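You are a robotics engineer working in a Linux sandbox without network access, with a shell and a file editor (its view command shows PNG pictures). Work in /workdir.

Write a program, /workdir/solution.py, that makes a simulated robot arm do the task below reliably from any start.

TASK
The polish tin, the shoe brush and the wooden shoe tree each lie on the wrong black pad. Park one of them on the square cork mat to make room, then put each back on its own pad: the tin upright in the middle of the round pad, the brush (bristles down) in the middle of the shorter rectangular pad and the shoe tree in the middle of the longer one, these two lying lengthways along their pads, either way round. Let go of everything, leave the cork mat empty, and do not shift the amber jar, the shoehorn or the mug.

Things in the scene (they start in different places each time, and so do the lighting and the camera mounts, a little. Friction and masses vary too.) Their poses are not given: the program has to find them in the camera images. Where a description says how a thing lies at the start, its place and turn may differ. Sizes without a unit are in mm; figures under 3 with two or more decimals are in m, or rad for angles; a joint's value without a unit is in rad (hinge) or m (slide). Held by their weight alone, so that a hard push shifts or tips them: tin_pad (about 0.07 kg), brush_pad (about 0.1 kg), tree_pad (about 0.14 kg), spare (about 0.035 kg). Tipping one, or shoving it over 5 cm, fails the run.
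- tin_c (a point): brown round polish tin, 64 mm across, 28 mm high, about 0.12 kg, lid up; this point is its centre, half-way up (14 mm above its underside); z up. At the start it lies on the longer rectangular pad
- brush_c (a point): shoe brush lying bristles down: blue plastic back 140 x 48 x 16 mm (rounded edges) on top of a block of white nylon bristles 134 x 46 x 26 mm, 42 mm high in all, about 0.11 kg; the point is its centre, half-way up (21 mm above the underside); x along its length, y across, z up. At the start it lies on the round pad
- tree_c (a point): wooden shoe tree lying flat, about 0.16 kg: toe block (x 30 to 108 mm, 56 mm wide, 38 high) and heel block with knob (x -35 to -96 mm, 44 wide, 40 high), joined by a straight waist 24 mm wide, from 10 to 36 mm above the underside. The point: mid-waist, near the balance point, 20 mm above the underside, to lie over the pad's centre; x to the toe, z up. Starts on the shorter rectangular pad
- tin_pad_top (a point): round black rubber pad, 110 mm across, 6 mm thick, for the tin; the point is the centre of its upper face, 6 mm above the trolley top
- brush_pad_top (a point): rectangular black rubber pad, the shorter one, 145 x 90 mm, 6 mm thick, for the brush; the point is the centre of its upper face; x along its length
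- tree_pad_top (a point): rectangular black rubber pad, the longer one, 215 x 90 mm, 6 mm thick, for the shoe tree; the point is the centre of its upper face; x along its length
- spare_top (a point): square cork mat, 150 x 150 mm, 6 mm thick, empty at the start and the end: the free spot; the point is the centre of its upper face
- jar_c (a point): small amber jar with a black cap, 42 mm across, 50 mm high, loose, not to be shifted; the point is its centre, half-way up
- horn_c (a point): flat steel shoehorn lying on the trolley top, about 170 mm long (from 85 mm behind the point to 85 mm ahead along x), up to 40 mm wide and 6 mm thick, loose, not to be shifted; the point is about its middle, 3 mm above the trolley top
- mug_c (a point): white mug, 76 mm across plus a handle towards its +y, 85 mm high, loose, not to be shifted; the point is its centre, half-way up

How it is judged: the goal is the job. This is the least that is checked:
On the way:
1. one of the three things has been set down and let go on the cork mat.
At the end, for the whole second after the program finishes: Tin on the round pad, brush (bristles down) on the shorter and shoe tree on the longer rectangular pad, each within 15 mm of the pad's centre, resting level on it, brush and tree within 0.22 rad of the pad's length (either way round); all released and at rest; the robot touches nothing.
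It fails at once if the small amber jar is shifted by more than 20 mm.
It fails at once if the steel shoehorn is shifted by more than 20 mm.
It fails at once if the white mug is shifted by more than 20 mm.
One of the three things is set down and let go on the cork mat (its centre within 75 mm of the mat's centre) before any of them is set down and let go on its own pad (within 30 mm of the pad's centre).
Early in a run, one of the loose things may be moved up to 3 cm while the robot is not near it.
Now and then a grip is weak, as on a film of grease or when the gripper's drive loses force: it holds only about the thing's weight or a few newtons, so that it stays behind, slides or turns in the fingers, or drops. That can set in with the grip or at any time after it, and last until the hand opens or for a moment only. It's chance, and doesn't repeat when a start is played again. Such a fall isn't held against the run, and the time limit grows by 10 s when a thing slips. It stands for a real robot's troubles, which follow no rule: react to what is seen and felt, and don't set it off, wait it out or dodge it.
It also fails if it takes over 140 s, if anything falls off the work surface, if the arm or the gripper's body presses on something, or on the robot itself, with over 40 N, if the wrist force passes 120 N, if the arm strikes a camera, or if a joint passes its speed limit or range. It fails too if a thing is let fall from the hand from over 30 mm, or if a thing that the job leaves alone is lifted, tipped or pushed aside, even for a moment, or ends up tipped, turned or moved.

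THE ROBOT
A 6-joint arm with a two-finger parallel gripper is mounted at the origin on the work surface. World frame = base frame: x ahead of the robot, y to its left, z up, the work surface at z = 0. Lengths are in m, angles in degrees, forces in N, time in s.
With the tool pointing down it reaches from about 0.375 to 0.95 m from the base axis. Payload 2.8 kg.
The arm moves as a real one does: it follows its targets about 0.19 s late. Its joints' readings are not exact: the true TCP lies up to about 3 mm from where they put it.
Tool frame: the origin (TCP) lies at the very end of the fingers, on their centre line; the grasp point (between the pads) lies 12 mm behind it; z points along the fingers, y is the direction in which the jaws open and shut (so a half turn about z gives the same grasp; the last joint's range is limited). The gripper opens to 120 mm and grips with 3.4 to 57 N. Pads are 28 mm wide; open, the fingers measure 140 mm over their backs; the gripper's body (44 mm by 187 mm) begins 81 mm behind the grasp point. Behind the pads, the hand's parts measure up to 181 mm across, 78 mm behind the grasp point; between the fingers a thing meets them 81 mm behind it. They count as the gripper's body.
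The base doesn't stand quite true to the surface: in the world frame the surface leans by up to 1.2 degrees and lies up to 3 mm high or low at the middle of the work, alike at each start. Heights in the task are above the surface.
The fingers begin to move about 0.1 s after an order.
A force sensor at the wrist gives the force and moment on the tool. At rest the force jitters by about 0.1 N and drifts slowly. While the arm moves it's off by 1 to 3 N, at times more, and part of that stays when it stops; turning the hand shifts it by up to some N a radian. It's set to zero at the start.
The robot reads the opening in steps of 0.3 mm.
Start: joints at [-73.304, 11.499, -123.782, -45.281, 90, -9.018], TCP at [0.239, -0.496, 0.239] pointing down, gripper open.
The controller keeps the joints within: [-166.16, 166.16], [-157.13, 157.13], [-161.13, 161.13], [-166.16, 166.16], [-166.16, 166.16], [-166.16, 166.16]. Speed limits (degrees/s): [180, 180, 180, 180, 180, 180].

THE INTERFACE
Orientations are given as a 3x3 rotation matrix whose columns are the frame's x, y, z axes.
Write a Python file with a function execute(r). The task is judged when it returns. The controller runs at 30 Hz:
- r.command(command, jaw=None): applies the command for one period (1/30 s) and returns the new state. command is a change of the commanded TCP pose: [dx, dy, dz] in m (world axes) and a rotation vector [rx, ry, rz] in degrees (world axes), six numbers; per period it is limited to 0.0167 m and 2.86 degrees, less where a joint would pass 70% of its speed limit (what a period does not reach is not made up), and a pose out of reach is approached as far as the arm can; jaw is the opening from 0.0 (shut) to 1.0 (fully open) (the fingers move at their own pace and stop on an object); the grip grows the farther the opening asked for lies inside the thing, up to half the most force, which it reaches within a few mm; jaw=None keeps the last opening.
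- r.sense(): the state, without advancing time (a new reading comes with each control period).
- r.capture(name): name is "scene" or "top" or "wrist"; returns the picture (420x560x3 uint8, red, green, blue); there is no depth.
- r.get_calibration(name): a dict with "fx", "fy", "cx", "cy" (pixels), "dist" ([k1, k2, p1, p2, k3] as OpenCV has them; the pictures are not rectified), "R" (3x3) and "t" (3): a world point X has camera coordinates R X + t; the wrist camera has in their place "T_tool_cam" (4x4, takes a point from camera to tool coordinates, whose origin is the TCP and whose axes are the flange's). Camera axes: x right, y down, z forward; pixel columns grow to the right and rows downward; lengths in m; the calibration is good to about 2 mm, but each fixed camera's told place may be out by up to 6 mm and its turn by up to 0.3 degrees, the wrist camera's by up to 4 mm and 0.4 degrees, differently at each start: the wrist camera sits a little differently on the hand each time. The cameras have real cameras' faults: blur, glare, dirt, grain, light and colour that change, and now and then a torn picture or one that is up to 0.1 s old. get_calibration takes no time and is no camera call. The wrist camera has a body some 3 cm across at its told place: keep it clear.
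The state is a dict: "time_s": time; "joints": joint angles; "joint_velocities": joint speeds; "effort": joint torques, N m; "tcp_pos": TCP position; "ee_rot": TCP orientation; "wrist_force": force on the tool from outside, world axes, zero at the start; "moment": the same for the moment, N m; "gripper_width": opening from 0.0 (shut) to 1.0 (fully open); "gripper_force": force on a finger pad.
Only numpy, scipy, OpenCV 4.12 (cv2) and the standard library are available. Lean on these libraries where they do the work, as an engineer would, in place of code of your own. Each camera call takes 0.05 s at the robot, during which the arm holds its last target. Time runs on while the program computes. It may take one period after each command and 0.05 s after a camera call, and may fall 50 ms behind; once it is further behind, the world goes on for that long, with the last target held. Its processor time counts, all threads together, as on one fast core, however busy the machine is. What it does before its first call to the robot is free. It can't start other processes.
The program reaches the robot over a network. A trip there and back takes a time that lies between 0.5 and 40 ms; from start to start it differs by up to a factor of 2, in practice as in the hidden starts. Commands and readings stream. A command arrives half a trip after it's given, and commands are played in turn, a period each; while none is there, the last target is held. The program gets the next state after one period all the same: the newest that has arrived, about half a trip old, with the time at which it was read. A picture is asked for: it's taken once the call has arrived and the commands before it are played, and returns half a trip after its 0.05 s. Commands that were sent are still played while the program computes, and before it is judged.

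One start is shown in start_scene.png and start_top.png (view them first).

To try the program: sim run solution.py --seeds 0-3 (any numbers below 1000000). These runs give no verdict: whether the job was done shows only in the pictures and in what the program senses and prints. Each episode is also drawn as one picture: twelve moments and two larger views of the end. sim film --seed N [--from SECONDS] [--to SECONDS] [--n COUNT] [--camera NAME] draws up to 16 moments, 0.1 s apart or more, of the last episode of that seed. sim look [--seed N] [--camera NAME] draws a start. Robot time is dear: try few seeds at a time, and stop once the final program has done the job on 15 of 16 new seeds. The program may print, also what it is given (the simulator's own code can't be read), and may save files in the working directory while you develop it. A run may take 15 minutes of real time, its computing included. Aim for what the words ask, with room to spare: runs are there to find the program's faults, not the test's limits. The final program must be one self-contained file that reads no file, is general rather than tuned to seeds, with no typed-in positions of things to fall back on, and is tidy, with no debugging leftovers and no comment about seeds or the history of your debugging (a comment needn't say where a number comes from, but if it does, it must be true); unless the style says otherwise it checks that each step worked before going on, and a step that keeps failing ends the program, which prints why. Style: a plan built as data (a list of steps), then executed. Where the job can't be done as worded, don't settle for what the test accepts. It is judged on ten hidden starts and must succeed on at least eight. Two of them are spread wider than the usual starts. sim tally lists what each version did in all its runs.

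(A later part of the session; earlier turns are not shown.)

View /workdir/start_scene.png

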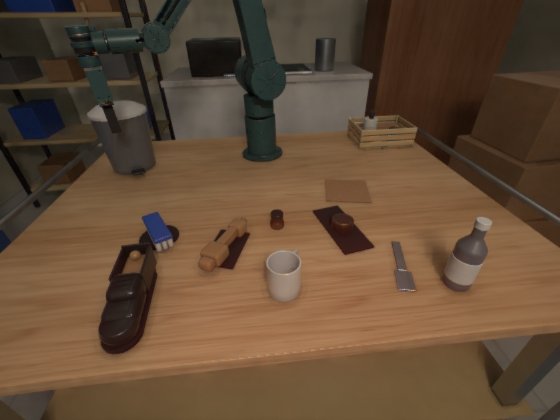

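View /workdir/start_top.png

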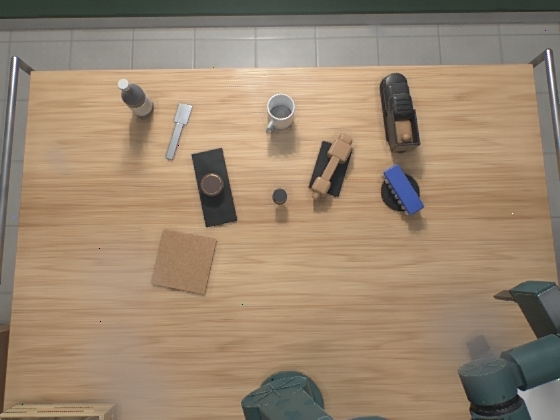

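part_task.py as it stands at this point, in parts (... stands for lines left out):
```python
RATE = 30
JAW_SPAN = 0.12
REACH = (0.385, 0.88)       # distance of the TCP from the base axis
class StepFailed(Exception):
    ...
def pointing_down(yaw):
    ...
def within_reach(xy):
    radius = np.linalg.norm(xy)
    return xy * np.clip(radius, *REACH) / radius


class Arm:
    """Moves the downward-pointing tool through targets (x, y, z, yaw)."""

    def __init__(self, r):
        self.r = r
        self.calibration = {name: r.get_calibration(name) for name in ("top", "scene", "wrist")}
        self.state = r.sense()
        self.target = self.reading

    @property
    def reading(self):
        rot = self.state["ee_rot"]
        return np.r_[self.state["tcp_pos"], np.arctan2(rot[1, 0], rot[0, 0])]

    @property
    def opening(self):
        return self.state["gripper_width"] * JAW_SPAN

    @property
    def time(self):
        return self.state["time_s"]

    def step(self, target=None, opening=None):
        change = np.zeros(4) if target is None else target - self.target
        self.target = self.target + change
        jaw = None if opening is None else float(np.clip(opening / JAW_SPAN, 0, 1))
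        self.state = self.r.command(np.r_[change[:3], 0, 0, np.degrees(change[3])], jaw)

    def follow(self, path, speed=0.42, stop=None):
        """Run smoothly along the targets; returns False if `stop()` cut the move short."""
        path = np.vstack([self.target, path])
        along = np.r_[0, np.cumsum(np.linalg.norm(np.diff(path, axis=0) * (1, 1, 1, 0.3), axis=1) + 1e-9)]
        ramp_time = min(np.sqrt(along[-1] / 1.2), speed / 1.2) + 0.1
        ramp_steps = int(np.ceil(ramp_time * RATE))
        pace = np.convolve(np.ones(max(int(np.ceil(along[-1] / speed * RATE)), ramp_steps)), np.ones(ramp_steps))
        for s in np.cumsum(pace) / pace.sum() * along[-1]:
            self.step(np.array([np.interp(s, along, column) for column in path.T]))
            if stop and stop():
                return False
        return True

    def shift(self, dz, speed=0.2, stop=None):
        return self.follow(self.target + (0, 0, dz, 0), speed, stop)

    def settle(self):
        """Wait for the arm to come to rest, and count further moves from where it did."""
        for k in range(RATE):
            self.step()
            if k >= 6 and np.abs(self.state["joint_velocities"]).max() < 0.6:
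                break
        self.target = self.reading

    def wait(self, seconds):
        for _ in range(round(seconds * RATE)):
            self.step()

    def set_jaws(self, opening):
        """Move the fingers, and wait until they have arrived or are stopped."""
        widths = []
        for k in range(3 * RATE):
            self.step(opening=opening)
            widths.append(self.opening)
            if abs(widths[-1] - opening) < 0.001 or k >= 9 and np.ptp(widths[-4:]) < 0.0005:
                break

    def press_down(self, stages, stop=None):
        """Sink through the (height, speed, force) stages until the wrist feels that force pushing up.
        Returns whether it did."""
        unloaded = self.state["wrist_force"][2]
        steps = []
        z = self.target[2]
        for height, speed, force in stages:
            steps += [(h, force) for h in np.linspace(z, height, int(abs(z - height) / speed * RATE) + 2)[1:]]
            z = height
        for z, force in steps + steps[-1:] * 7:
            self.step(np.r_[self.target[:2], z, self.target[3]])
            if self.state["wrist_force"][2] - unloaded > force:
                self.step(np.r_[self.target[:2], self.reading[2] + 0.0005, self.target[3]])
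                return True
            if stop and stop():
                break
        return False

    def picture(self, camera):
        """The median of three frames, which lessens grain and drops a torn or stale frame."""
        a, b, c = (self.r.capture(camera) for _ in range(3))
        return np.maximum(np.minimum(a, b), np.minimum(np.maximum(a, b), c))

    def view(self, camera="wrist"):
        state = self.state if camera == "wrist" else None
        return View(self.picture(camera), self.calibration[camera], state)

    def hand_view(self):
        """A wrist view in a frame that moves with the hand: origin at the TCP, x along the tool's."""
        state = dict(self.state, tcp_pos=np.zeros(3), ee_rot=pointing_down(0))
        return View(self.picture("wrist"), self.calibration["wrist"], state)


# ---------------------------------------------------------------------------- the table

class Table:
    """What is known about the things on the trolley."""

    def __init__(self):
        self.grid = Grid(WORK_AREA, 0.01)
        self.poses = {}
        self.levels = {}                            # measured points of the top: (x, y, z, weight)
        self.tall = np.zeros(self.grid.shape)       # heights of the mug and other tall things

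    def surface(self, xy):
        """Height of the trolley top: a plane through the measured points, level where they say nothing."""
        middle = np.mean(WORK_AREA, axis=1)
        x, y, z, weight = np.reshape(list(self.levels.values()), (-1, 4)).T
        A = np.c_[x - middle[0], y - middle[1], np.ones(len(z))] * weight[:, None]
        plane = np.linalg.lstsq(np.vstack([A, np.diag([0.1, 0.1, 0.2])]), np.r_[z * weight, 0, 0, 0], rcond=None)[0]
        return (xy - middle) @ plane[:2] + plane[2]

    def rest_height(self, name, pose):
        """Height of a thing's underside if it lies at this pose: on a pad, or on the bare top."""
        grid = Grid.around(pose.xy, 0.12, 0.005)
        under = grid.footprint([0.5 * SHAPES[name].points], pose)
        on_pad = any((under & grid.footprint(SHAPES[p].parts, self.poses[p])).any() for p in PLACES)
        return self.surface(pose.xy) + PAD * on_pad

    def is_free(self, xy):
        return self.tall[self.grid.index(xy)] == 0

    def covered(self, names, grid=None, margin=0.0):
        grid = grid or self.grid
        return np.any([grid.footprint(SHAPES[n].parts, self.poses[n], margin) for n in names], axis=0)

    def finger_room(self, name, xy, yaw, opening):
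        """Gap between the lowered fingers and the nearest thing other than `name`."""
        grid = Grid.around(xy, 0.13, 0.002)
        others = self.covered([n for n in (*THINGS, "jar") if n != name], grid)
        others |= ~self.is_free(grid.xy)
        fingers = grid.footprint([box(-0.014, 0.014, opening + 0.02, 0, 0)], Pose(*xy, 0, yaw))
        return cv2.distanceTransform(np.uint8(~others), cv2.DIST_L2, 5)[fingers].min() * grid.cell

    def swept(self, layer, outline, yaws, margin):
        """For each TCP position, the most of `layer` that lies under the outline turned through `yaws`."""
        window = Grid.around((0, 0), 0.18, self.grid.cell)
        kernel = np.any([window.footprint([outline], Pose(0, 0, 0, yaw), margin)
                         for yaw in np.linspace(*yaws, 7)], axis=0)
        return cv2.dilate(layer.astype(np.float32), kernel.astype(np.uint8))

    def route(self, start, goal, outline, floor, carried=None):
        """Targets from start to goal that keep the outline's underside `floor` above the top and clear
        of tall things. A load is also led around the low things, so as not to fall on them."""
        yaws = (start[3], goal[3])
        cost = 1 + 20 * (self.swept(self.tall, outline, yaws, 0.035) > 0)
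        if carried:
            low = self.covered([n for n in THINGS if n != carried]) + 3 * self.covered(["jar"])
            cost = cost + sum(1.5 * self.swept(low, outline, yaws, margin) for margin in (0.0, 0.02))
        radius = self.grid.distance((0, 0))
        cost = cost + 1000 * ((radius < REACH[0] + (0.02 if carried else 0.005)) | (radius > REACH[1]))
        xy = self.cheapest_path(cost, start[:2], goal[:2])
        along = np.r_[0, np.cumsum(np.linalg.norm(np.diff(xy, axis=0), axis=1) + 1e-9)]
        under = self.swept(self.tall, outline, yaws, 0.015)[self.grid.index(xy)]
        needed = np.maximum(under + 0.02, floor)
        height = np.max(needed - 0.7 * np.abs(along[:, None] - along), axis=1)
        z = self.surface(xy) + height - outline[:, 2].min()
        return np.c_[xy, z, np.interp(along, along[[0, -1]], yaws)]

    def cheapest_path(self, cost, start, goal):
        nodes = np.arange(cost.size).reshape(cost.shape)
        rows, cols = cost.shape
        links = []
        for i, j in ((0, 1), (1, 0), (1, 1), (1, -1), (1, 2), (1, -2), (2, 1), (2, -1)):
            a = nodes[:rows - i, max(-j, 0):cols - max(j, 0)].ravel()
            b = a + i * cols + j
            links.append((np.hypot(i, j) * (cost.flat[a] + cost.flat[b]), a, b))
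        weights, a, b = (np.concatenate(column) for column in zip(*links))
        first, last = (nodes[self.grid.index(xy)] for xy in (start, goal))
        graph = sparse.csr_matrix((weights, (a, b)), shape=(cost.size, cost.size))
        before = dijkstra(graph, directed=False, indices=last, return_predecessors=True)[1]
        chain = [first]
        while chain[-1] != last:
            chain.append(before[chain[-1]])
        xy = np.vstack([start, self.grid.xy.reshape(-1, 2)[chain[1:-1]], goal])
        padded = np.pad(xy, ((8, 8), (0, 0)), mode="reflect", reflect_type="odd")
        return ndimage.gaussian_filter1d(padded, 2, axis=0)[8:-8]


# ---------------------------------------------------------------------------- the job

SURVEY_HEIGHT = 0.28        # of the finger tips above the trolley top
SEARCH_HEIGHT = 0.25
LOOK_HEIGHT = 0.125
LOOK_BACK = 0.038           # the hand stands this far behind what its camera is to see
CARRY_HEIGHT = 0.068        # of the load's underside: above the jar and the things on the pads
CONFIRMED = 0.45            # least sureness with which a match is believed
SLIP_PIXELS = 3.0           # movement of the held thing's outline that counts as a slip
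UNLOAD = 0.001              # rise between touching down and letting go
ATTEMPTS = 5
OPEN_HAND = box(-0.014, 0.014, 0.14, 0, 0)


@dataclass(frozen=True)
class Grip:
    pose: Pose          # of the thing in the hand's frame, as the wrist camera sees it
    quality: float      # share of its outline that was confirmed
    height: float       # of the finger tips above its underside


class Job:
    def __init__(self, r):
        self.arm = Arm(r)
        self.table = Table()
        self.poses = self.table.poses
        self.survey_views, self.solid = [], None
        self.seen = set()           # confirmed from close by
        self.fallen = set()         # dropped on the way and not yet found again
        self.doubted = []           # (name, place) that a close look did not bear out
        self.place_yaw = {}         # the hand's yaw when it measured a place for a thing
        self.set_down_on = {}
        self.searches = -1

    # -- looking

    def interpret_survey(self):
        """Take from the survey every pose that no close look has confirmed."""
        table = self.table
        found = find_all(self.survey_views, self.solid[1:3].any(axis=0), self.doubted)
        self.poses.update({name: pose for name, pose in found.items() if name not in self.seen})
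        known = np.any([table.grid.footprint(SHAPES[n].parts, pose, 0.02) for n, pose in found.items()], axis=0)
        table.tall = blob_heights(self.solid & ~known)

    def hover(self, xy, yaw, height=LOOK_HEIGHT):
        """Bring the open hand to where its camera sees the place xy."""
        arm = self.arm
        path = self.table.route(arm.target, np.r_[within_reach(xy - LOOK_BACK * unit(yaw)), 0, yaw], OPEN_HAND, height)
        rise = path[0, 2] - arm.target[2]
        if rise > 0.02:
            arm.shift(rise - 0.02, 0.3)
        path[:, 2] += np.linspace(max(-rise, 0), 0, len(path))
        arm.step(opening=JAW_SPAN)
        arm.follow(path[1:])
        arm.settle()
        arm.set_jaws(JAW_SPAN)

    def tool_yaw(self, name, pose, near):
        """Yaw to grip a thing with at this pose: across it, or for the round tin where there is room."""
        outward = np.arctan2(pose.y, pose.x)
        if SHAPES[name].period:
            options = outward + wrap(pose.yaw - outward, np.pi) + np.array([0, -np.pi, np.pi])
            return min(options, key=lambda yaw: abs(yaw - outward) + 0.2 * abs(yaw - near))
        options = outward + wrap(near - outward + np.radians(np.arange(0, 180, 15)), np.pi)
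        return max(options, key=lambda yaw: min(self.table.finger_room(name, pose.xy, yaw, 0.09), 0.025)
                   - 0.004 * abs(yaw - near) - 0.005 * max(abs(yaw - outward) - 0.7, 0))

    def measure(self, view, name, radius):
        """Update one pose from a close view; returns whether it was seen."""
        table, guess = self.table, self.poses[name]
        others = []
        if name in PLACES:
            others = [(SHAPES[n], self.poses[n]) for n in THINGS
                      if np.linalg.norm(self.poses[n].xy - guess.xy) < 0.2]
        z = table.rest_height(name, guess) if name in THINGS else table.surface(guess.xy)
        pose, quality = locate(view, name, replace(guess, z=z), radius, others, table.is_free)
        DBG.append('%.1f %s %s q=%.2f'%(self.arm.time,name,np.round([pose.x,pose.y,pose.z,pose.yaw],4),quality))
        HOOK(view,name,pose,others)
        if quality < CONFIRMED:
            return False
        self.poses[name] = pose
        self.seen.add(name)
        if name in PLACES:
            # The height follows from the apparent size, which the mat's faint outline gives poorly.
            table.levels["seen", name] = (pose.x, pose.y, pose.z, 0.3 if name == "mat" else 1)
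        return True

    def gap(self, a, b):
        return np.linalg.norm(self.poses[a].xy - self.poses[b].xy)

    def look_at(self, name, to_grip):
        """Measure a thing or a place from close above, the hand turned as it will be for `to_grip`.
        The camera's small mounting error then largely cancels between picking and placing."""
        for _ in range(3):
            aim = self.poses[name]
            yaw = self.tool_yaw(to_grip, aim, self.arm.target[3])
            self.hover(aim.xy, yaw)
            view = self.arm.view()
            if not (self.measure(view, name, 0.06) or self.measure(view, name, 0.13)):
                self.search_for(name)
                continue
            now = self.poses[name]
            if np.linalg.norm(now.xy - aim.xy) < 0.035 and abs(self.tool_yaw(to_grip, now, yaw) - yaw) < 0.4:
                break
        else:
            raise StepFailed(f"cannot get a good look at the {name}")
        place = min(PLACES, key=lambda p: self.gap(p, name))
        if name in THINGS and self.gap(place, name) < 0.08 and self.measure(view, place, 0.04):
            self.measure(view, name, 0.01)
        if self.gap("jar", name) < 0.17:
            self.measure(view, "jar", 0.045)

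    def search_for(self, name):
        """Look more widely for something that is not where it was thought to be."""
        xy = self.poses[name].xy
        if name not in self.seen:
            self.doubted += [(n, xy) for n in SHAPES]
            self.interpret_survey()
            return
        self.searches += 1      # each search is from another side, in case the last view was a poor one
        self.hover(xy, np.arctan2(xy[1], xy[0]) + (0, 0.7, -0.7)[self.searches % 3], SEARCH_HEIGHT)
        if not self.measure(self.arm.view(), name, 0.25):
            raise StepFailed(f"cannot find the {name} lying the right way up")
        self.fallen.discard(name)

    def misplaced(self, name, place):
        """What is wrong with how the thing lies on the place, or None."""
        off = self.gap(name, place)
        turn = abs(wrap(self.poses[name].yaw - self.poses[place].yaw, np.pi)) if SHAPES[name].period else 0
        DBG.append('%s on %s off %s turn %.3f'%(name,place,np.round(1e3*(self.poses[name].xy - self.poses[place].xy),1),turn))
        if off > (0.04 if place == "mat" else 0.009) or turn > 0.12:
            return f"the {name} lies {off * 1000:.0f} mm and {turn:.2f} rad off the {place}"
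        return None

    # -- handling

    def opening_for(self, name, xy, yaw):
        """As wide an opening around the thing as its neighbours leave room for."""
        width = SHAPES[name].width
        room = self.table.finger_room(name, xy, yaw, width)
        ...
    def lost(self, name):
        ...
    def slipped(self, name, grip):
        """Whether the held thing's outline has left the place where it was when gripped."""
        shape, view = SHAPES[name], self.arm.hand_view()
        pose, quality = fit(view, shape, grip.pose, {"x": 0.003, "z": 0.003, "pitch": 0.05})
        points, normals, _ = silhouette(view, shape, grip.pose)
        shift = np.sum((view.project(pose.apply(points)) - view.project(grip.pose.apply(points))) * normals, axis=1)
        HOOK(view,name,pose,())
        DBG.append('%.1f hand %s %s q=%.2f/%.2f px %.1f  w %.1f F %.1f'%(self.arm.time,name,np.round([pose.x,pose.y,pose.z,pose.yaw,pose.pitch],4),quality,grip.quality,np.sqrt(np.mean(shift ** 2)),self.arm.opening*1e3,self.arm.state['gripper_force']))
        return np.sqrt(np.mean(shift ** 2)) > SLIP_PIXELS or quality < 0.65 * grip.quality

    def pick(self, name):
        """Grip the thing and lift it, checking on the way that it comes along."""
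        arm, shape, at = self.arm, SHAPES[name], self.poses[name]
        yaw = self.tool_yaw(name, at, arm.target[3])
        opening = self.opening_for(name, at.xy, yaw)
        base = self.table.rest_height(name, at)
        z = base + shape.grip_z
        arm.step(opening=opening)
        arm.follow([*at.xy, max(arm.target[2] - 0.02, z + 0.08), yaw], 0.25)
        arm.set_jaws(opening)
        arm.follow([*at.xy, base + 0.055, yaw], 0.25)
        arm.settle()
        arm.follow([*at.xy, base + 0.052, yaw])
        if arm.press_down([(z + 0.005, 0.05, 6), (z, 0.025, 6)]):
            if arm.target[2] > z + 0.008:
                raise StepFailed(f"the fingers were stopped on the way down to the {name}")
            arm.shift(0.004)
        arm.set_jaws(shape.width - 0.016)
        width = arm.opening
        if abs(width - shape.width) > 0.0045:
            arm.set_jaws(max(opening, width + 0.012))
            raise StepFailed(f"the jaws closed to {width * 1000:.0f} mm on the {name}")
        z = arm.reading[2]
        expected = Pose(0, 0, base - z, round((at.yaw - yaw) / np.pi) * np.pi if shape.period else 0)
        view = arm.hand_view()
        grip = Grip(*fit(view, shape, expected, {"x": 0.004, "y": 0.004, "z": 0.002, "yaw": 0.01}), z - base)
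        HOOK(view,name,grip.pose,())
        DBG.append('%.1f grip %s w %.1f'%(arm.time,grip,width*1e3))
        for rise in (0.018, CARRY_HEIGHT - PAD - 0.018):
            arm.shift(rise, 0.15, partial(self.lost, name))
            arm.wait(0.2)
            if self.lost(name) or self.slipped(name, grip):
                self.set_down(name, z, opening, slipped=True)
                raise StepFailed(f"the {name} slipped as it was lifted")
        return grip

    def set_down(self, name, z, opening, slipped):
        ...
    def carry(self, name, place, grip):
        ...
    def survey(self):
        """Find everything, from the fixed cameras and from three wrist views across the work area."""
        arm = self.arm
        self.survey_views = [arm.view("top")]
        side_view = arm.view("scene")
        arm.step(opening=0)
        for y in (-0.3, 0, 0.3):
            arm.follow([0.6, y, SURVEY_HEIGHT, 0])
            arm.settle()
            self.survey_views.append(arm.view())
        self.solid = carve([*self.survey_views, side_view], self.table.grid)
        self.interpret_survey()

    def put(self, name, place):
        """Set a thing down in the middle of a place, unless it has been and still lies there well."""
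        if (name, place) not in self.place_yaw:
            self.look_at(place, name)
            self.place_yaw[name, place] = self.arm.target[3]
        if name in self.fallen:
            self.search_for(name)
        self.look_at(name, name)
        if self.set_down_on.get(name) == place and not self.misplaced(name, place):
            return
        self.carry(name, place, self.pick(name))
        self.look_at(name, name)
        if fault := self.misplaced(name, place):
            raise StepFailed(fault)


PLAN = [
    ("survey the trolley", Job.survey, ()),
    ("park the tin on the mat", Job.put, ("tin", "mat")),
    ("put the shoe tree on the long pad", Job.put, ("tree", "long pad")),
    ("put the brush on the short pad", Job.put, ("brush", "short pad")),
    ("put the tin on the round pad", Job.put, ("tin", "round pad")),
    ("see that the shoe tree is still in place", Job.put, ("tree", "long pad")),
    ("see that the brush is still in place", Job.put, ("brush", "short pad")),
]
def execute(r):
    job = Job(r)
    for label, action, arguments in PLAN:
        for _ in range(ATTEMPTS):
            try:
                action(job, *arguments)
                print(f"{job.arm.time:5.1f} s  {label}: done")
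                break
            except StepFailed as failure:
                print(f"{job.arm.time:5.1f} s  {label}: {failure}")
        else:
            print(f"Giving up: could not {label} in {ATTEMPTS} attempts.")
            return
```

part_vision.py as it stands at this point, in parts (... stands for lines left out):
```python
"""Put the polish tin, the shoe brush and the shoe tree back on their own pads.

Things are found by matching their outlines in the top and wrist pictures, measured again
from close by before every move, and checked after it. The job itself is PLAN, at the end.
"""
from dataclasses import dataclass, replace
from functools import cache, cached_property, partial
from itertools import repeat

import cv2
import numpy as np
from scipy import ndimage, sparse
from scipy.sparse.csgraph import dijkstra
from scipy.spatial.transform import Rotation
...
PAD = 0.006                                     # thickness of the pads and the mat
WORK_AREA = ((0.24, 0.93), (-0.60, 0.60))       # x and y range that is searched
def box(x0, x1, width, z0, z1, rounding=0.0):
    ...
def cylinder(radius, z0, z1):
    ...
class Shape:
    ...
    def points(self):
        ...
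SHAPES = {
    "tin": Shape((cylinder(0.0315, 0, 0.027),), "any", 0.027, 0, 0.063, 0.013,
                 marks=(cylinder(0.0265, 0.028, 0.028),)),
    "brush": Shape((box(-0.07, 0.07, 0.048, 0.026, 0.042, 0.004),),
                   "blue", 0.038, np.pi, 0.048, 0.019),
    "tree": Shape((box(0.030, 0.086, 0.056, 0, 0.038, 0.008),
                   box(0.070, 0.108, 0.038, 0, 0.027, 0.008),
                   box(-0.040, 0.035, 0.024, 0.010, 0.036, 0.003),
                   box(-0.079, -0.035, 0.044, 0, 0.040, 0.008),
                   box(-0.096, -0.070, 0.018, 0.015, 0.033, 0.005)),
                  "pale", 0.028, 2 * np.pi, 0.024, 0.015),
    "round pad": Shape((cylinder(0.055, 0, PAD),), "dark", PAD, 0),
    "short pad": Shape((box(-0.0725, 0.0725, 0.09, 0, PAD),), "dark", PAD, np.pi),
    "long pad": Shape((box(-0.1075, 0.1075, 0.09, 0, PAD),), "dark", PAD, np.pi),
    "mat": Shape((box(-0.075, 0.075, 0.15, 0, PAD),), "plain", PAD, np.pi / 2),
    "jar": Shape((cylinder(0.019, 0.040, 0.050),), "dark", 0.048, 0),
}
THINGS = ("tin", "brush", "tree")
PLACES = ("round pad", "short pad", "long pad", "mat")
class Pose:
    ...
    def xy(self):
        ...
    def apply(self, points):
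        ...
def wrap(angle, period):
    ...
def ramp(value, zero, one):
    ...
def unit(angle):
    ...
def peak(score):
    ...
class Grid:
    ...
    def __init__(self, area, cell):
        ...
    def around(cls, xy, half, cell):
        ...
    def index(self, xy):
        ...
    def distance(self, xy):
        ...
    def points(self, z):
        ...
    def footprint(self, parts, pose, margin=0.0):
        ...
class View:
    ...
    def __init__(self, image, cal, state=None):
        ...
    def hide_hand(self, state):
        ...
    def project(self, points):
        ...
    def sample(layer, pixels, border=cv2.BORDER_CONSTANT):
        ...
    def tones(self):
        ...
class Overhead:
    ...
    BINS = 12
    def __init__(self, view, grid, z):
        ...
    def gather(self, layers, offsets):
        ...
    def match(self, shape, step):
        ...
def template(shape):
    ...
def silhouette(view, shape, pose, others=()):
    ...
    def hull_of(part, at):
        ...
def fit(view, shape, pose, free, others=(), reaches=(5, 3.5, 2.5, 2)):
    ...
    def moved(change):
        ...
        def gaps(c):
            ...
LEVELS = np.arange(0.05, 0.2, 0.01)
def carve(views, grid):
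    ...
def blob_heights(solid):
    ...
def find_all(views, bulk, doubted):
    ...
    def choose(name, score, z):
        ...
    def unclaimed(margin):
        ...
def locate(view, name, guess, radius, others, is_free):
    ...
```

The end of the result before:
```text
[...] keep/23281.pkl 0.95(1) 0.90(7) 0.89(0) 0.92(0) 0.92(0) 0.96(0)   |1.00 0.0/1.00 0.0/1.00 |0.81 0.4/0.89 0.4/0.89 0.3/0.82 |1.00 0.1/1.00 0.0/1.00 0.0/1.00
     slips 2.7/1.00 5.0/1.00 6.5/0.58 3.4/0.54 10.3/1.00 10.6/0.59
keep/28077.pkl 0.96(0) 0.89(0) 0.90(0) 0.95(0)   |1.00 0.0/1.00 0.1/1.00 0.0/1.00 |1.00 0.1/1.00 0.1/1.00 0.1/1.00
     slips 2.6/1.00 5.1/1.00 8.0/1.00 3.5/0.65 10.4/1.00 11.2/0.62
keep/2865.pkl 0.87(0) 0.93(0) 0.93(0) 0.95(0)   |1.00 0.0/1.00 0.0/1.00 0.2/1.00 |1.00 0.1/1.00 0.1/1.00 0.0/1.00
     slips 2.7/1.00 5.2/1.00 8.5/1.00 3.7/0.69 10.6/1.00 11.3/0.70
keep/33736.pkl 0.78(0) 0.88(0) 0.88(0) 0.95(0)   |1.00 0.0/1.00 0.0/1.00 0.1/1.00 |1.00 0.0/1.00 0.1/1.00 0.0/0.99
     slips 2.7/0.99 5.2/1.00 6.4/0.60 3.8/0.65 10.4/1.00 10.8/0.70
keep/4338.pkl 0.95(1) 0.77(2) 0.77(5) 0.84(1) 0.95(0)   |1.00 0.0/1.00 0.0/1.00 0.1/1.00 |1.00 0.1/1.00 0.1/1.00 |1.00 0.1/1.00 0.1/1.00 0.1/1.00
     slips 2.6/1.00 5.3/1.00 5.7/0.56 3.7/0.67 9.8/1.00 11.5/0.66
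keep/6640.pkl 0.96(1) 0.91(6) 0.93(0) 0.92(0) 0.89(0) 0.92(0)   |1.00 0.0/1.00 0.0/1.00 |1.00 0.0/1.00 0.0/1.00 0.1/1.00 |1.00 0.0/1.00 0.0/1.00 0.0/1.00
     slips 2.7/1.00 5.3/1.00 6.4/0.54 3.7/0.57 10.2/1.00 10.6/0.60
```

```bash
cd /workdir; python3 - <<'E'
s=open('part_task.py').read()
a=s.index("    def misplaced");b=s.index("    # -- handling")
s=s[:a]+'''    def placement(self, name, place):
        """Whether the thing lies well on the place, and a line saying how it lies."""
        off = self.gap(name, place)
        turn = abs(wrap(self.poses[name].yaw - self.poses[place].yaw, np.pi)) if SHAPES[name].period else 0
        good = off < (MAT_OFFSET if place == "mat" else PAD_OFFSET) and turn < PAD_TURN
        return good, f"{off * 1000:.1f} mm and {turn:.2f} rad off the middle of the {place}"

'''+s[b:]
a=s.index("        if self.set_down_on.get");b=s.index("PLAN = [")
s=s[:a]+'''        if self.set_down_on.get(name) != place or not self.placement(name, place)[0]:
            self.carry(name, place, self.pick(name))
            self.look_at(name, name)
        good, report = self.placement(name, place)
        if not good:
            raise StepFailed(f"the {name} lies {report}")
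        return report


'''+s[b:]
s=s.replace('''        self.interpret_survey()

    def put''','''        self.interpret_survey()
        return ", ".join(f"{name} at ({pose.x:.2f}, {pose.y:.2f})" for name, pose in self.poses.items())

    def put''')
s=s.replace('''                action(job, *arguments)
                print(f"{job.arm.time:5.1f} s  {label}: done")''','''                report = action(job, *arguments)
                print(f"{job.arm.time:5.1f} s  {label}: done, {report}")''')
s=s.replace('{label}: {failure}")','{label}: failed, {failure}")')
s=s.replace("ATTEMPTS = 5","PAD_OFFSET = 0.009          # a thing farther off its pad's middle is picked up again\nPAD_TURN = 0.12\nMAT_OFFSET = 0.04\nATTEMPTS = 5")
s=s.replace('''            if self.lost(name) or self.slipped(name, grip):
''','''            # An alarm that comes with every fresh grip is a fault of the picture, not of the grip.
            if self.lost(name) or self.regrips[name] < 3 and self.slipped(name, grip):
                self.regrips[name] += 1
''')
s=s.replace('''slipped as it was lifted")
        return grip''','''slipped as it was lifted")
        self.regrips[name] = 0
        return grip''')
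s=s.replace("        self.searches = -1\n","        self.regrips = dict.fromkeys(THINGS, 0)\n        self.search_turns = cycle((0, 0.7, -0.7))   # a repeated search looks from another side\n")
s=s.replace("""self.searches += 1      # each search is from another side, in case the last view was a poor one
        self.hover(xy, np.arctan2(xy[1], xy[0]) + (0, 0.7, -0.7)[self.searches % 3], SEARCH_HEIGHT)""","self.hover(xy, np.arctan2(xy[1], xy[0]) + next(self.search_turns), SEARCH_HEIGHT)")
s=s.replace("quality < 0.65 * grip.quality","quality < 0.6 * grip.quality")
open('part_task.py','w').write(s)
E
sed -i 's/from itertools import repeat/from itertools import cycle, repeat/' part_vision.py
cat part_vision.py part_task.py | grep -v -E "DBG|HOOK" > solution.py; cat solution.py; python3 -m pyflakes solution.py 2>&1 | head; awk 'length>120' solution.py
```

```text
"""Put the polish tin, the shoe brush and the shoe tree back on their own pads.

Things are found by matching their outlines in the top and wrist pictures, measured again
from close by before every move, and checked after it. The job itself is PLAN, at the end.
"""
from dataclasses import dataclass, replace
from functools import cache, cached_property, partial
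from itertools import cycle, repeat

import cv2
import numpy as np
from scipy import ndimage, sparse
from scipy.sparse.csgraph import dijkstra
from scipy.spatial.transform import Rotation

cv2.setNumThreads(1)

# ---------------------------------------------------------------------------- shapes

PAD = 0.006                                     # thickness of the pads and the mat
WORK_AREA = ((0.24, 0.93), (-0.60, 0.60))       # x and y range that is searched


def box(x0, x1, width, z0, z1, rounding=0.0):
    """Points whose convex hull is a box with rounded edges."""
    r = rounding
    core = np.array([(x, y, z) for x in (x0 + r, x1 - r)
                     for y in (r - width / 2, width / 2 - r) for z in (z0 + r, z1 - r)])
    if not r:
        return core
    rays = np.array([d for d in np.ndindex(3, 3, 3) if d != (1, 1, 1)]) - 1.0
    rays /= np.linalg.norm(rays, axis=1, keepdims=True)
    return (core[:, None] + r * rays).reshape(-1, 3)


def cylinder(radius, z0, z1):
    a = np.linspace(0, 2 * np.pi, 36, endpoint=False)
    return np.vstack([np.c_[radius * np.cos(a), radius * np.sin(a), np.full(36, z)]
                      for z in (z0, z1)])


@dataclass(frozen=True, eq=False)
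class Shape:
    """A thing in its own frame: origin in the middle of its underside, x along it."""
    parts: tuple            # convex pieces
    tone: str               # the colour channel that its face shows in
    level: float            # height of its outline as seen from above
    period: float           # turn after which it looks the same; 0 if it is round
    width: float = 0.0      # between the jaws
    grip_z: float = 0.0     # height of the finger tips when it is gripped
    marks: tuple = ()       # bright lines on its top, a surer guide than its outline

    @property
    def points(self):
        return np.vstack(self.parts)


SHAPES = {
    "tin": Shape((cylinder(0.0315, 0, 0.027),), "any", 0.027, 0, 0.063, 0.013,
                 marks=(cylinder(0.0265, 0.028, 0.028),)),
    "brush": Shape((box(-0.07, 0.07, 0.048, 0.026, 0.042, 0.004),),
                   "blue", 0.038, np.pi, 0.048, 0.019),
    "tree": Shape((box(0.030, 0.086, 0.056, 0, 0.038, 0.008),
                   box(0.070, 0.108, 0.038, 0, 0.027, 0.008),
                   box(-0.040, 0.035, 0.024, 0.010, 0.036, 0.003),
                   box(-0.079, -0.035, 0.044, 0, 0.040, 0.008),
                   box(-0.096, -0.070, 0.018, 0.015, 0.033, 0.005)),
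                  "pale", 0.028, 2 * np.pi, 0.024, 0.015),
    "round pad": Shape((cylinder(0.055, 0, PAD),), "dark", PAD, 0),
    "short pad": Shape((box(-0.0725, 0.0725, 0.09, 0, PAD),), "dark", PAD, np.pi),
    "long pad": Shape((box(-0.1075, 0.1075, 0.09, 0, PAD),), "dark", PAD, np.pi),
    "mat": Shape((box(-0.075, 0.075, 0.15, 0, PAD),), "plain", PAD, np.pi / 2),
    "jar": Shape((cylinder(0.019, 0.040, 0.050),), "dark", 0.048, 0),
}
THINGS = ("tin", "brush", "tree")
PLACES = ("round pad", "short pad", "long pad", "mat")


@dataclass(frozen=True)
class Pose:
    x: float
    y: float
    z: float
    yaw: float = 0.0
    pitch: float = 0.0

    @property
    def xy(self):
        return np.array([self.x, self.y])

    def apply(self, points):
        rot = Rotation.from_euler("ZY", [self.yaw, self.pitch]).as_matrix()
        return points @ rot.T + (self.x, self.y, self.z)


def wrap(angle, period):
    return (angle + period / 2) % period - period / 2


def ramp(value, zero, one):
    return np.clip((value - zero) / (one - zero), 0, 1).astype(np.float32)


def unit(angle):
    return np.array([np.cos(angle), np.sin(angle)])


def peak(score):
    return np.unravel_index(score.argmax(), score.shape)


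class Grid:
    """A level grid of cells; rows run along x and columns along y."""

    def __init__(self, area, cell):
        self.cell = cell
        self.origin = np.array([area[0][0], area[1][0]])
        self.shape = tuple(int(round((hi - lo) / cell)) + 1 for lo, hi in area)
        self.xy = np.moveaxis(np.indices(self.shape), 0, -1) * cell + self.origin

    @classmethod
    def around(cls, xy, half, cell):
        half = cell * np.ceil(half / cell)
        return cls([(c - half, c + half) for c in xy], cell)

    def index(self, xy):
        ij = np.round((xy - self.origin) / self.cell).astype(int)
        return tuple(np.moveaxis(np.clip(ij, 0, np.array(self.shape) - 1), -1, 0))

    def distance(self, xy):
        return np.linalg.norm(self.xy - xy, axis=2)

    def points(self, z):
        return np.dstack([self.xy, np.broadcast_to(z, self.shape)])

    def footprint(self, parts, pose, margin=0.0):
        mask = np.zeros(self.shape, np.uint8)
        for part in parts:
            cells = (pose.apply(part)[:, :2] - self.origin) / self.cell
            hull = cv2.convexHull(np.round(16 * cells[:, ::-1]).astype(np.int32))
            cv2.fillConvexPoly(mask, hull, 1, shift=4)
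        return cv2.distanceTransform(1 - mask, cv2.DIST_L2, 5) * self.cell <= margin


# ---------------------------------------------------------------------------- vision

class View:
    """A picture with its camera; a wrist picture also knows where the hand hides things."""

    def __init__(self, image, cal, state=None):
        K = np.array([[cal["fx"], 0, cal["cx"]], [0, cal["fy"], cal["cy"]], [0, 0, 1]])
        self.K = K
        self.image = cv2.undistort(image, K, np.asarray(cal["dist"])) if np.any(cal["dist"]) else image
        self.valid = np.ones(image.shape[:2], np.uint8)
        self.close = state is not None
        if state is None:
            self.R, self.t = np.asarray(cal["R"]), np.asarray(cal["t"])
        else:
            mount = np.asarray(cal["T_tool_cam"])
            self.R = (state["ee_rot"] @ mount[:3, :3]).T
            self.t = -self.R @ (state["tcp_pos"] + state["ee_rot"] @ mount[:3, 3])
            self.hide_hand(state)
        self.log = cv2.log(cv2.GaussianBlur(self.image.astype(np.float32), (0, 0), 0.7) + 12)

    def hide_hand(self, state):
        finger = box(-0.016, 0.016, 0.018, -0.095, 0.003)
        shift = np.array([0, state["gripper_width"] * 0.06 + 0.005, 0])
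        for part in (finger + shift, finger - shift, box(-0.05, 0.024, 0.3, -0.11, -0.088)):
            pixels = self.project(part @ state["ee_rot"].T + state["tcp_pos"])
            cv2.fillConvexPoly(self.valid, cv2.convexHull(pixels.astype(np.int32)), 0)

    def project(self, points):
        p = (points @ self.R.T + self.t) @ self.K.T
        return (p[..., :2] / np.maximum(p[..., 2:], 1e-3)).astype(np.float32)

    @staticmethod
    def sample(layer, pixels, border=cv2.BORDER_CONSTANT):
        return cv2.remap(layer, pixels, None, cv2.INTER_LINEAR, borderMode=border)

    @cached_property
    def tones(self):
        """How dark, blue and wood-like each pixel is, judged against the table around it."""
        small = self.image[4::8, 4::8].copy()
        seen = self.valid[4::8, 4::8] > 0
        small[~seen] = np.median(small[seen], axis=0)
        table = cv2.medianBlur(small, 31 if self.close else 17)
        table = cv2.resize(np.log(table.astype(np.float32) + 12), self.valid.shape[::-1])
        light = cv2.transform(self.log - table, np.full((1, 3), 1 / 3))
        warmth = self.log[..., 0] - self.log[..., 2]
        table_warmth = table[..., 0] - table[..., 2]
        wood = ramp(warmth / np.maximum(table_warmth, 0.1), 0.4, 0.7) * ramp(light, -0.9, -0.55)
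        blue = ramp(warmth, -0.05, -0.35)
        pale = np.maximum(wood, ramp(light, -0.4, -0.15) * (1 - blue))     # wood, even if overexposed
        return {"dark": ramp(light, -0.15, -0.65), "blue": blue, "wood": wood, "pale": pale}


class Overhead:
    """A view laid flat on a level grid, in which outlines are searched for."""
    BINS = 12

    def __init__(self, view, grid, z):
        self.grid = grid
        pixels = view.project(grid.points(z))
        self.valid = cv2.erode(view.sample(view.valid, pixels), np.ones((3, 3))).astype(np.float32)
        self.tones = {name: view.sample(layer, pixels) for name, layer in view.tones.items()}
        flat = cv2.GaussianBlur(view.sample(view.log, pixels, cv2.BORDER_REPLICATE), (0, 0), 0.7)
        gx, gy = (cv2.Sobel(flat, cv2.CV_32F, *d, scale=1 / 8) for d in ((0, 1), (1, 0)))
        xx, xy, yy = (cv2.GaussianBlur(cv2.transform(g, np.ones((1, 3))), (0, 0), 0.8)
                      for g in (gx * gx, gx * gy, gy * gy))
        self.edges = []
        for a in np.arange(self.BINS) * np.pi / self.BINS:
            # Contrast across this direction less that along it, measured against the wood's grain.
            excess = np.maximum(float(np.cos(2 * a)) * (xx - yy) + float(2 * np.sin(2 * a)) * xy, 0)
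            grain = np.percentile(excess[::4, ::4], 65) * 3 + 2e-4
            aligned = (excess / (xx + yy + 1e-9)) ** 2
            self.edges.append(aligned * excess / (excess + float(grain)) * self.valid)
        self.tones["any"] = np.ones(grid.shape, np.float32)
        self.tones["plain"] = self.tones["pale"] * ramp(xx + yy, 0.01, 0.002)

    def gather(self, layers, offsets):
        """Mean over the offsets (in m) of each one's layer, for every cell as the origin."""
        rows, cols = self.grid.shape
        total = np.zeros((rows, cols), np.float32)
        for layer, (i, j) in zip(layers, np.round(offsets / self.grid.cell).astype(int).tolist()):
            total[max(-i, 0):rows - max(i, 0), max(-j, 0):cols - max(j, 0)] += \
                layer[max(i, 0):rows + min(i, 0), max(j, 0):cols + min(j, 0)]
        return total / len(offsets)

    def match(self, shape, step):
        """Best score and its yaw for the shape standing at each cell."""
        rim, normals, face, surround = template(shape)
        tone = self.tones[shape.tone] * self.valid
        bare = np.maximum(self.tones["pale"], 1 - self.valid)
        quadrant = np.round(normals / (np.pi / 2)) % 4
        sides = [quadrant == q for q in range(4)]
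        yaws = np.arange(0, shape.period, step) if shape.period else np.zeros(1)
        scores = []
        for yaw in yaws:
            turn = np.array([unit(yaw), unit(yaw + np.pi / 2)])
            bins = np.round((normals + yaw) / np.pi * self.BINS).astype(int) % self.BINS
            # Geometric means over the four sides, so that each of them has to be there.
            edge = clear = 1
            for side in sides:
                edge = edge * (0.02 + self.gather([self.edges[b] for b in bins[side]], rim[side] @ turn))
                if not shape.width:     # pads, mat and jar have bare table around them
                    clear = clear * self.gather(repeat(bare), surround[side][::2] @ turn)
            colour = self.gather(repeat(tone), face @ turn)
            score = np.sqrt(np.sqrt(edge) * clear) * (0.1 + 0.9 * colour)
            scores.append(score)
        scores = np.array(scores)
        return scores.max(axis=0), yaws[scores.argmax(axis=0)]


@cache
def template(shape):
    """A shape from above: outline points, their normals' angles, points inside and outside it."""
    grid = Grid.around((0, 0), 0.125, 0.001)
    masks = [grid.footprint(parts, Pose(0, 0, 0)).astype(np.uint8) for parts in (shape.parts, shape.marks) if parts]
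    rim, normals = [], []
    for mask in masks:
        outline = cv2.findContours(mask, cv2.RETR_EXTERNAL, cv2.CHAIN_APPROX_NONE)[0][0][:, 0, ::-1]
        along = np.roll(outline, -3, axis=0) - np.roll(outline, 3, axis=0)
        pick = np.linspace(0, len(outline), 48, endpoint=False).astype(int)
        rim.extend(outline[pick] * grid.cell + grid.origin)
        normals.extend(np.arctan2(-along[pick, 0], along[pick, 1]))
    rim, normals = np.array(rim), np.array(normals)
    depth = cv2.distanceTransform(masks[0], cv2.DIST_L2, 5)
    inner = grid.xy[(depth > 8) & (depth < 20)]
    face = inner[np.linspace(0, len(inner) - 1, 20).astype(int)]
    return rim, normals, face, rim + 0.014 * unit(normals).T


def silhouette(view, shape, pose, others=()):
    """Visible points (shape frame) of the shape's marks or else its outline, and their pixel normals."""
    def hull_of(part, at):
        pixels = view.project(at.apply(part))
        order = cv2.convexHull(pixels, returnPoints=False)[:, 0]
        return part[order], pixels[order]

    hulls = [hull_of(part, pose) for part in shape.marks or shape.parts]
    free = view.valid.copy()
    for other, at in others:
        for part in other.parts:
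            corners = np.round(hull_of(part, at)[1]).astype(np.int32)
            cv2.fillConvexPoly(free, corners, 0)
            cv2.polylines(free, [corners], True, 0, 7)
    points, normals, count = [], [], 0
    for k, (corners, pixels) in enumerate(hulls):
        sides = np.roll(pixels, -1, axis=0) - pixels
        lengths = np.linalg.norm(sides, axis=1) + 1e-6
        ends = np.cumsum(lengths)
        marks = np.arange(1, ends[-1], 3.0)
        side = np.searchsorted(ends, marks)
        share = (1 - (ends[side] - marks) / lengths[side])[:, None]
        p = corners[side] * (1 - share) + np.roll(corners, -1, axis=0)[side] * share
        spots = view.project(pose.apply(p))
        rivals = [hull[1] for m, hull in enumerate(hulls) if m != k]
        outer = np.array([all(cv2.pointPolygonTest(rival, spot, True) < -1.5 for rival in rivals)
                          for spot in spots.tolist()], bool)
        keep = outer & (view.sample(free, spots[None])[0] > 0)
        count += outer.sum()
        points.append(p[keep])
        normals.append((sides[:, ::-1] * (1, -1) / lengths[:, None])[side][keep])
    points = np.vstack(points)
    return points, np.vstack(normals), len(points) / max(count, 1)


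def fit(view, shape, pose, free, others=(), reaches=(5, 3.5, 2.5, 2)):
    """Draw the outline onto the picture's edges by varying the pose's fields named in `free`,
    which gives each one's uncertainty. Returns the pose and the share of outline confirmed."""
    steps = np.arange(-8, 8.1, 0.5)
    sigmas = np.array(list(free.values()))
    start = pose

    def moved(change):
        return replace(start, **{k: getattr(start, k) + c for k, c in zip(free, change * sigmas)})

    change, quality = np.zeros(len(free)), 0.0
    for reach in reaches:
        points, normals, visible = silhouette(view, shape, pose, others)
        if visible < 0.2:
            return start, 0.0
        pixels = view.project(pose.apply(points))
        rays = pixels[:, None] + steps[:, None] * normals[:, None]
        tangent = normals[:, None, ::-1] * (1, -1)
        strips = np.array([view.sample(view.log, (rays + k * tangent).astype(np.float32), cv2.BORDER_REPLICATE)
                           for k in (-3, -1.5, 0, 1.5, 3)])
< truncated lines 328-640 >
...l):
        nodes = np.arange(cost.size).reshape(cost.shape)
        rows, cols = cost.shape
        links = []
        for i, j in ((0, 1), (1, 0), (1, 1), (1, -1), (1, 2), (1, -2), (2, 1), (2, -1)):
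            a = nodes[:rows - i, max(-j, 0):cols - max(j, 0)].ravel()
            b = a + i * cols + j
            links.append((np.hypot(i, j) * (cost.flat[a] + cost.flat[b]), a, b))
        weights, a, b = (np.concatenate(column) for column in zip(*links))
        first, last = (nodes[self.grid.index(xy)] for xy in (start, goal))
        graph = sparse.csr_matrix((weights, (a, b)), shape=(cost.size, cost.size))
        before = dijkstra(graph, directed=False, indices=last, return_predecessors=True)[1]
        chain = [first]
        while chain[-1] != last:
            chain.append(before[chain[-1]])
        xy = np.vstack([start, self.grid.xy.reshape(-1, 2)[chain[1:-1]], goal])
        padded = np.pad(xy, ((8, 8), (0, 0)), mode="reflect", reflect_type="odd")
        return ndimage.gaussian_filter1d(padded, 2, axis=0)[8:-8]


# ---------------------------------------------------------------------------- the job

SURVEY_HEIGHT = 0.28        # of the finger tips above the trolley top
SEARCH_HEIGHT = 0.25
LOOK_HEIGHT = 0.125
LOOK_BACK = 0.038           # the hand stands this far behind what its camera is to see
CARRY_HEIGHT = 0.068        # of the load's underside: above the jar and the things on the pads
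CONFIRMED = 0.45            # least sureness with which a match is believed
SLIP_PIXELS = 3.0           # movement of the held thing's outline that counts as a slip
UNLOAD = 0.001              # rise between touching down and letting go
PAD_OFFSET = 0.009          # a thing farther off its pad's middle is picked up again
PAD_TURN = 0.12
MAT_OFFSET = 0.04
ATTEMPTS = 5
OPEN_HAND = box(-0.014, 0.014, 0.14, 0, 0)


@dataclass(frozen=True)
class Grip:
    pose: Pose          # of the thing in the hand's frame, as the wrist camera sees it
    quality: float      # share of its outline that was confirmed
    height: float       # of the finger tips above its underside


class Job:
    def __init__(self, r):
        self.arm = Arm(r)
        self.table = Table()
        self.poses = self.table.poses
        self.survey_views, self.solid = [], None
        self.seen = set()           # confirmed from close by
        self.fallen = set()         # dropped on the way and not yet found again
        self.doubted = []           # (name, place) that a close look did not bear out
        self.place_yaw = {}         # the hand's yaw when it measured a place for a thing
        self.set_down_on = {}
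        self.regrips = dict.fromkeys(THINGS, 0)
        self.search_turns = cycle((0, 0.7, -0.7))   # a repeated search looks from another side

    # -- looking

    def interpret_survey(self):
        """Take from the survey every pose that no close look has confirmed."""
        table = self.table
        found = find_all(self.survey_views, self.solid[1:3].any(axis=0), self.doubted)
        self.poses.update({name: pose for name, pose in found.items() if name not in self.seen})
        known = np.any([table.grid.footprint(SHAPES[n].parts, pose, 0.02) for n, pose in found.items()], axis=0)
        table.tall = blob_heights(self.solid & ~known)

    def hover(self, xy, yaw, height=LOOK_HEIGHT):
        """Bring the open hand to where its camera sees the place xy."""
        arm = self.arm
        path = self.table.route(arm.target, np.r_[within_reach(xy - LOOK_BACK * unit(yaw)), 0, yaw], OPEN_HAND, height)
        rise = path[0, 2] - arm.target[2]
        if rise > 0.02:
            arm.shift(rise - 0.02, 0.3)
        path[:, 2] += np.linspace(max(-rise, 0), 0, len(path))
        arm.step(opening=JAW_SPAN)
        arm.follow(path[1:])
        arm.settle()
        arm.set_jaws(JAW_SPAN)

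    def tool_yaw(self, name, pose, near):
        """Yaw to grip a thing with at this pose: across it, or for the round tin where there is room."""
        outward = np.arctan2(pose.y, pose.x)
        if SHAPES[name].period:
            options = outward + wrap(pose.yaw - outward, np.pi) + np.array([0, -np.pi, np.pi])
            return min(options, key=lambda yaw: abs(yaw - outward) + 0.2 * abs(yaw - near))
        options = outward + wrap(near - outward + np.radians(np.arange(0, 180, 15)), np.pi)
        return max(options, key=lambda yaw: min(self.table.finger_room(name, pose.xy, yaw, 0.09), 0.025)
                   - 0.004 * abs(yaw - near) - 0.005 * max(abs(yaw - outward) - 0.7, 0))

    def measure(self, view, name, radius):
        """Update one pose from a close view; returns whether it was seen."""
        table, guess = self.table, self.poses[name]
        others = []
        if name in PLACES:
            others = [(SHAPES[n], self.poses[n]) for n in THINGS
                      if np.linalg.norm(self.poses[n].xy - guess.xy) < 0.2]
        z = table.rest_height(name, guess) if name in THINGS else table.surface(guess.xy)
        pose, quality = locate(view, name, replace(guess, z=z), radius, others, table.is_free)
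        if quality < CONFIRMED:
            return False
        self.poses[name] = pose
        self.seen.add(name)
        if name in PLACES:
            # The height follows from the apparent size, which the mat's faint outline gives poorly.
            table.levels["seen", name] = (pose.x, pose.y, pose.z, 0.3 if name == "mat" else 1)
        return True

    def gap(self, a, b):
        return np.linalg.norm(self.poses[a].xy - self.poses[b].xy)

    def look_at(self, name, to_grip):
        """Measure a thing or a place from close above, the hand turned as it will be for `to_grip`.
        The camera's small mounting error then largely cancels between picking and placing."""
        for _ in range(3):
            aim = self.poses[name]
            yaw = self.tool_yaw(to_grip, aim, self.arm.target[3])
            self.hover(aim.xy, yaw)
            view = self.arm.view()
            if not (self.measure(view, name, 0.06) or self.measure(view, name, 0.13)):
                self.search_for(name)
                continue
            now = self.poses[name]
            if np.linalg.norm(now.xy - aim.xy) < 0.035 and abs(self.tool_yaw(to_grip, now, yaw) - yaw) < 0.4:
                break
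        else:
            raise StepFailed(f"cannot get a good look at the {name}")
        place = min(PLACES, key=lambda p: self.gap(p, name))
        if name in THINGS and self.gap(place, name) < 0.08 and self.measure(view, place, 0.04):
            self.measure(view, name, 0.01)
        if self.gap("jar", name) < 0.17:
            self.measure(view, "jar", 0.045)

    def search_for(self, name):
        """Look more widely for something that is not where it was thought to be."""
        xy = self.poses[name].xy
        if name not in self.seen:
            self.doubted += [(n, xy) for n in SHAPES]
            self.interpret_survey()
            return
        self.hover(xy, np.arctan2(xy[1], xy[0]) + next(self.search_turns), SEARCH_HEIGHT)
        if not self.measure(self.arm.view(), name, 0.25):
            raise StepFailed(f"cannot find the {name} lying the right way up")
        self.fallen.discard(name)

    def placement(self, name, place):
        """Whether the thing lies well on the place, and a line saying how it lies."""
        off = self.gap(name, place)
        turn = abs(wrap(self.poses[name].yaw - self.poses[place].yaw, np.pi)) if SHAPES[name].period else 0
        good = off < (MAT_OFFSET if place == "mat" else PAD_OFFSET) and turn < PAD_TURN
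        return good, f"{off * 1000:.1f} mm and {turn:.2f} rad off the middle of the {place}"

    # -- handling

    def opening_for(self, name, xy, yaw):
        """As wide an opening around the thing as its neighbours leave room for."""
        width = SHAPES[name].width
        room = self.table.finger_room(name, xy, yaw, width)
        return width + 2 * np.clip(room - 0.008, 0.007, 0.014)

    def lost(self, name):
        return self.arm.opening < SHAPES[name].width - 0.007

    def slipped(self, name, grip):
        """Whether the held thing's outline has left the place where it was when gripped."""
        shape, view = SHAPES[name], self.arm.hand_view()
        pose, quality = fit(view, shape, grip.pose, {"x": 0.003, "z": 0.003, "pitch": 0.05})
        points, normals, _ = silhouette(view, shape, grip.pose)
        shift = np.sum((view.project(pose.apply(points)) - view.project(grip.pose.apply(points))) * normals, axis=1)
        return np.sqrt(np.mean(shift ** 2)) > SLIP_PIXELS or quality < 0.6 * grip.quality

    def pick(self, name):
        """Grip the thing and lift it, checking on the way that it comes along."""
        arm, shape, at = self.arm, SHAPES[name], self.poses[name]
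        yaw = self.tool_yaw(name, at, arm.target[3])
        opening = self.opening_for(name, at.xy, yaw)
        base = self.table.rest_height(name, at)
        z = base + shape.grip_z
        arm.step(opening=opening)
        arm.follow([*at.xy, max(arm.target[2] - 0.02, z + 0.08), yaw], 0.25)
        arm.set_jaws(opening)
        arm.follow([*at.xy, base + 0.055, yaw], 0.25)
        arm.settle()
        arm.follow([*at.xy, base + 0.052, yaw])
        if arm.press_down([(z + 0.005, 0.05, 6), (z, 0.025, 6)]):
            if arm.target[2] > z + 0.008:
                raise StepFailed(f"the fingers were stopped on the way down to the {name}")
            arm.shift(0.004)
        arm.set_jaws(shape.width - 0.016)
        width = arm.opening
        if abs(width - shape.width) > 0.0045:
            arm.set_jaws(max(opening, width + 0.012))
            raise StepFailed(f"the jaws closed to {width * 1000:.0f} mm on the {name}")
        z = arm.reading[2]
        expected = Pose(0, 0, base - z, round((at.yaw - yaw) / np.pi) * np.pi if shape.period else 0)
        view = arm.hand_view()
        grip = Grip(*fit(view, shape, expected, {"x": 0.004, "y": 0.004, "z": 0.002, "yaw": 0.01}), z - base)
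        for rise in (0.018, CARRY_HEIGHT - PAD - 0.018):
            arm.shift(rise, 0.15, partial(self.lost, name))
            arm.wait(0.2)
            # An alarm that comes with every fresh grip is a fault of the picture, not of the grip.
            if self.lost(name) or self.regrips[name] < 3 and self.slipped(name, grip):
                self.regrips[name] += 1
                self.set_down(name, z, opening, slipped=True)
                raise StepFailed(f"the {name} slipped as it was lifted")
        self.regrips[name] = 0
        return grip

    def set_down(self, name, z, opening, slipped):
        """Lower the load until it rests, near TCP height z, and let go. One that has slipped may
        touch early, and is pressed on until it lies flat. Returns whether the hand set it down."""
        arm, lost = self.arm, partial(self.lost, name)
        if not slipped:
            arm.shift(z + 0.03 - arm.target[2], 0.2, lost)
        stages = [(z + 0.007, 0.025 if slipped else 0.045, 9), (z - 0.006, 0.011, 6 if slipped else 3.5)]
        touched = not lost() and arm.press_down(stages, lost)
        if lost():
            return False
        arm.shift(UNLOAD)
        arm.set_jaws(opening)
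        return touched or not slipped

    def carry(self, name, place, grip):
        arm, shape, table, goal = self.arm, SHAPES[name], self.table, self.poses[place]
        base = table.surface(goal.xy) + PAD
        yaw = self.tool_yaw(name, goal, self.place_yaw[name, place])
        load = np.vstack([Pose(0, 0, -grip.height, grip.pose.yaw).apply(shape.points),
                          box(-0.014, 0.014, shape.width + 0.02, 0, 0)])
        path = table.route(arm.target, np.r_[goal.xy, 0, yaw], load, CARRY_HEIGHT, name)
        if path[0, 2] > arm.target[2] + 0.008:
            arm.follow(path[0], 0.15)
        arm.follow(path[1:], 0.3, partial(self.lost, name))
        self.poses[name] = Pose(*arm.reading[:2], base, arm.reading[3] + grip.pose.yaw)
        arm.settle()
        if self.lost(name):
            self.fallen.add(name)
            raise StepFailed(f"the {name} fell from the hand")
        self.poses[name] = Pose(*goal.xy, base, yaw + grip.pose.yaw)
        slipped = self.slipped(name, grip)
        arm.follow([*goal.xy, arm.target[2], yaw])
        if not self.set_down(name, base + grip.height, self.opening_for(name, goal.xy, yaw), slipped):
            raise StepFailed(f"the {name} slipped from the hand as it was lowered")
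        self.set_down_on[name] = place
        if not slipped:
            table.levels["felt", place] = (*goal.xy, arm.reading[2] - UNLOAD - grip.height - PAD, 1)

    # -- the steps of the plan

    def survey(self):
        """Find everything, from the fixed cameras and from three wrist views across the work area."""
        arm = self.arm
        self.survey_views = [arm.view("top")]
        side_view = arm.view("scene")
        arm.step(opening=0)
        for y in (-0.3, 0, 0.3):
            arm.follow([0.6, y, SURVEY_HEIGHT, 0])
            arm.settle()
            self.survey_views.append(arm.view())
        self.solid = carve([*self.survey_views, side_view], self.table.grid)
        self.interpret_survey()
        return ", ".join(f"{name} at ({pose.x:.2f}, {pose.y:.2f})" for name, pose in self.poses.items())

    def put(self, name, place):
        """Set a thing down in the middle of a place, unless it has been and still lies there well."""
        if (name, place) not in self.place_yaw:
            self.look_at(place, name)
            self.place_yaw[name, place] = self.arm.target[3]
        if name in self.fallen:
            self.search_for(name)
        self.look_at(name, name)
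        if self.set_down_on.get(name) != place or not self.placement(name, place)[0]:
            self.carry(name, place, self.pick(name))
            self.look_at(name, name)
        good, report = self.placement(name, place)
        if not good:
            raise StepFailed(f"the {name} lies {report}")
        return report


PLAN = [
    ("survey the trolley", Job.survey, ()),
    ("park the tin on the mat", Job.put, ("tin", "mat")),
    ("put the shoe tree on the long pad", Job.put, ("tree", "long pad")),
    ("put the brush on the short pad", Job.put, ("brush", "short pad")),
    ("put the tin on the round pad", Job.put, ("tin", "round pad")),
    ("see that the shoe tree is still in place", Job.put, ("tree", "long pad")),
    ("see that the brush is still in place", Job.put, ("brush", "short pad")),
]


def execute(r):
    job = Job(r)
    for label, action, arguments in PLAN:
        for _ in range(ATTEMPTS):
            try:
                report = action(job, *arguments)
                print(f"{job.arm.time:5.1f} s  {label}: done, {report}")
                break
            except StepFailed as failure:
                print(f"{job.arm.time:5.1f} s  {label}: failed, {failure}")
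        else:
            print(f"Giving up: could not {label} in {ATTEMPTS} attempts.")
            return
```

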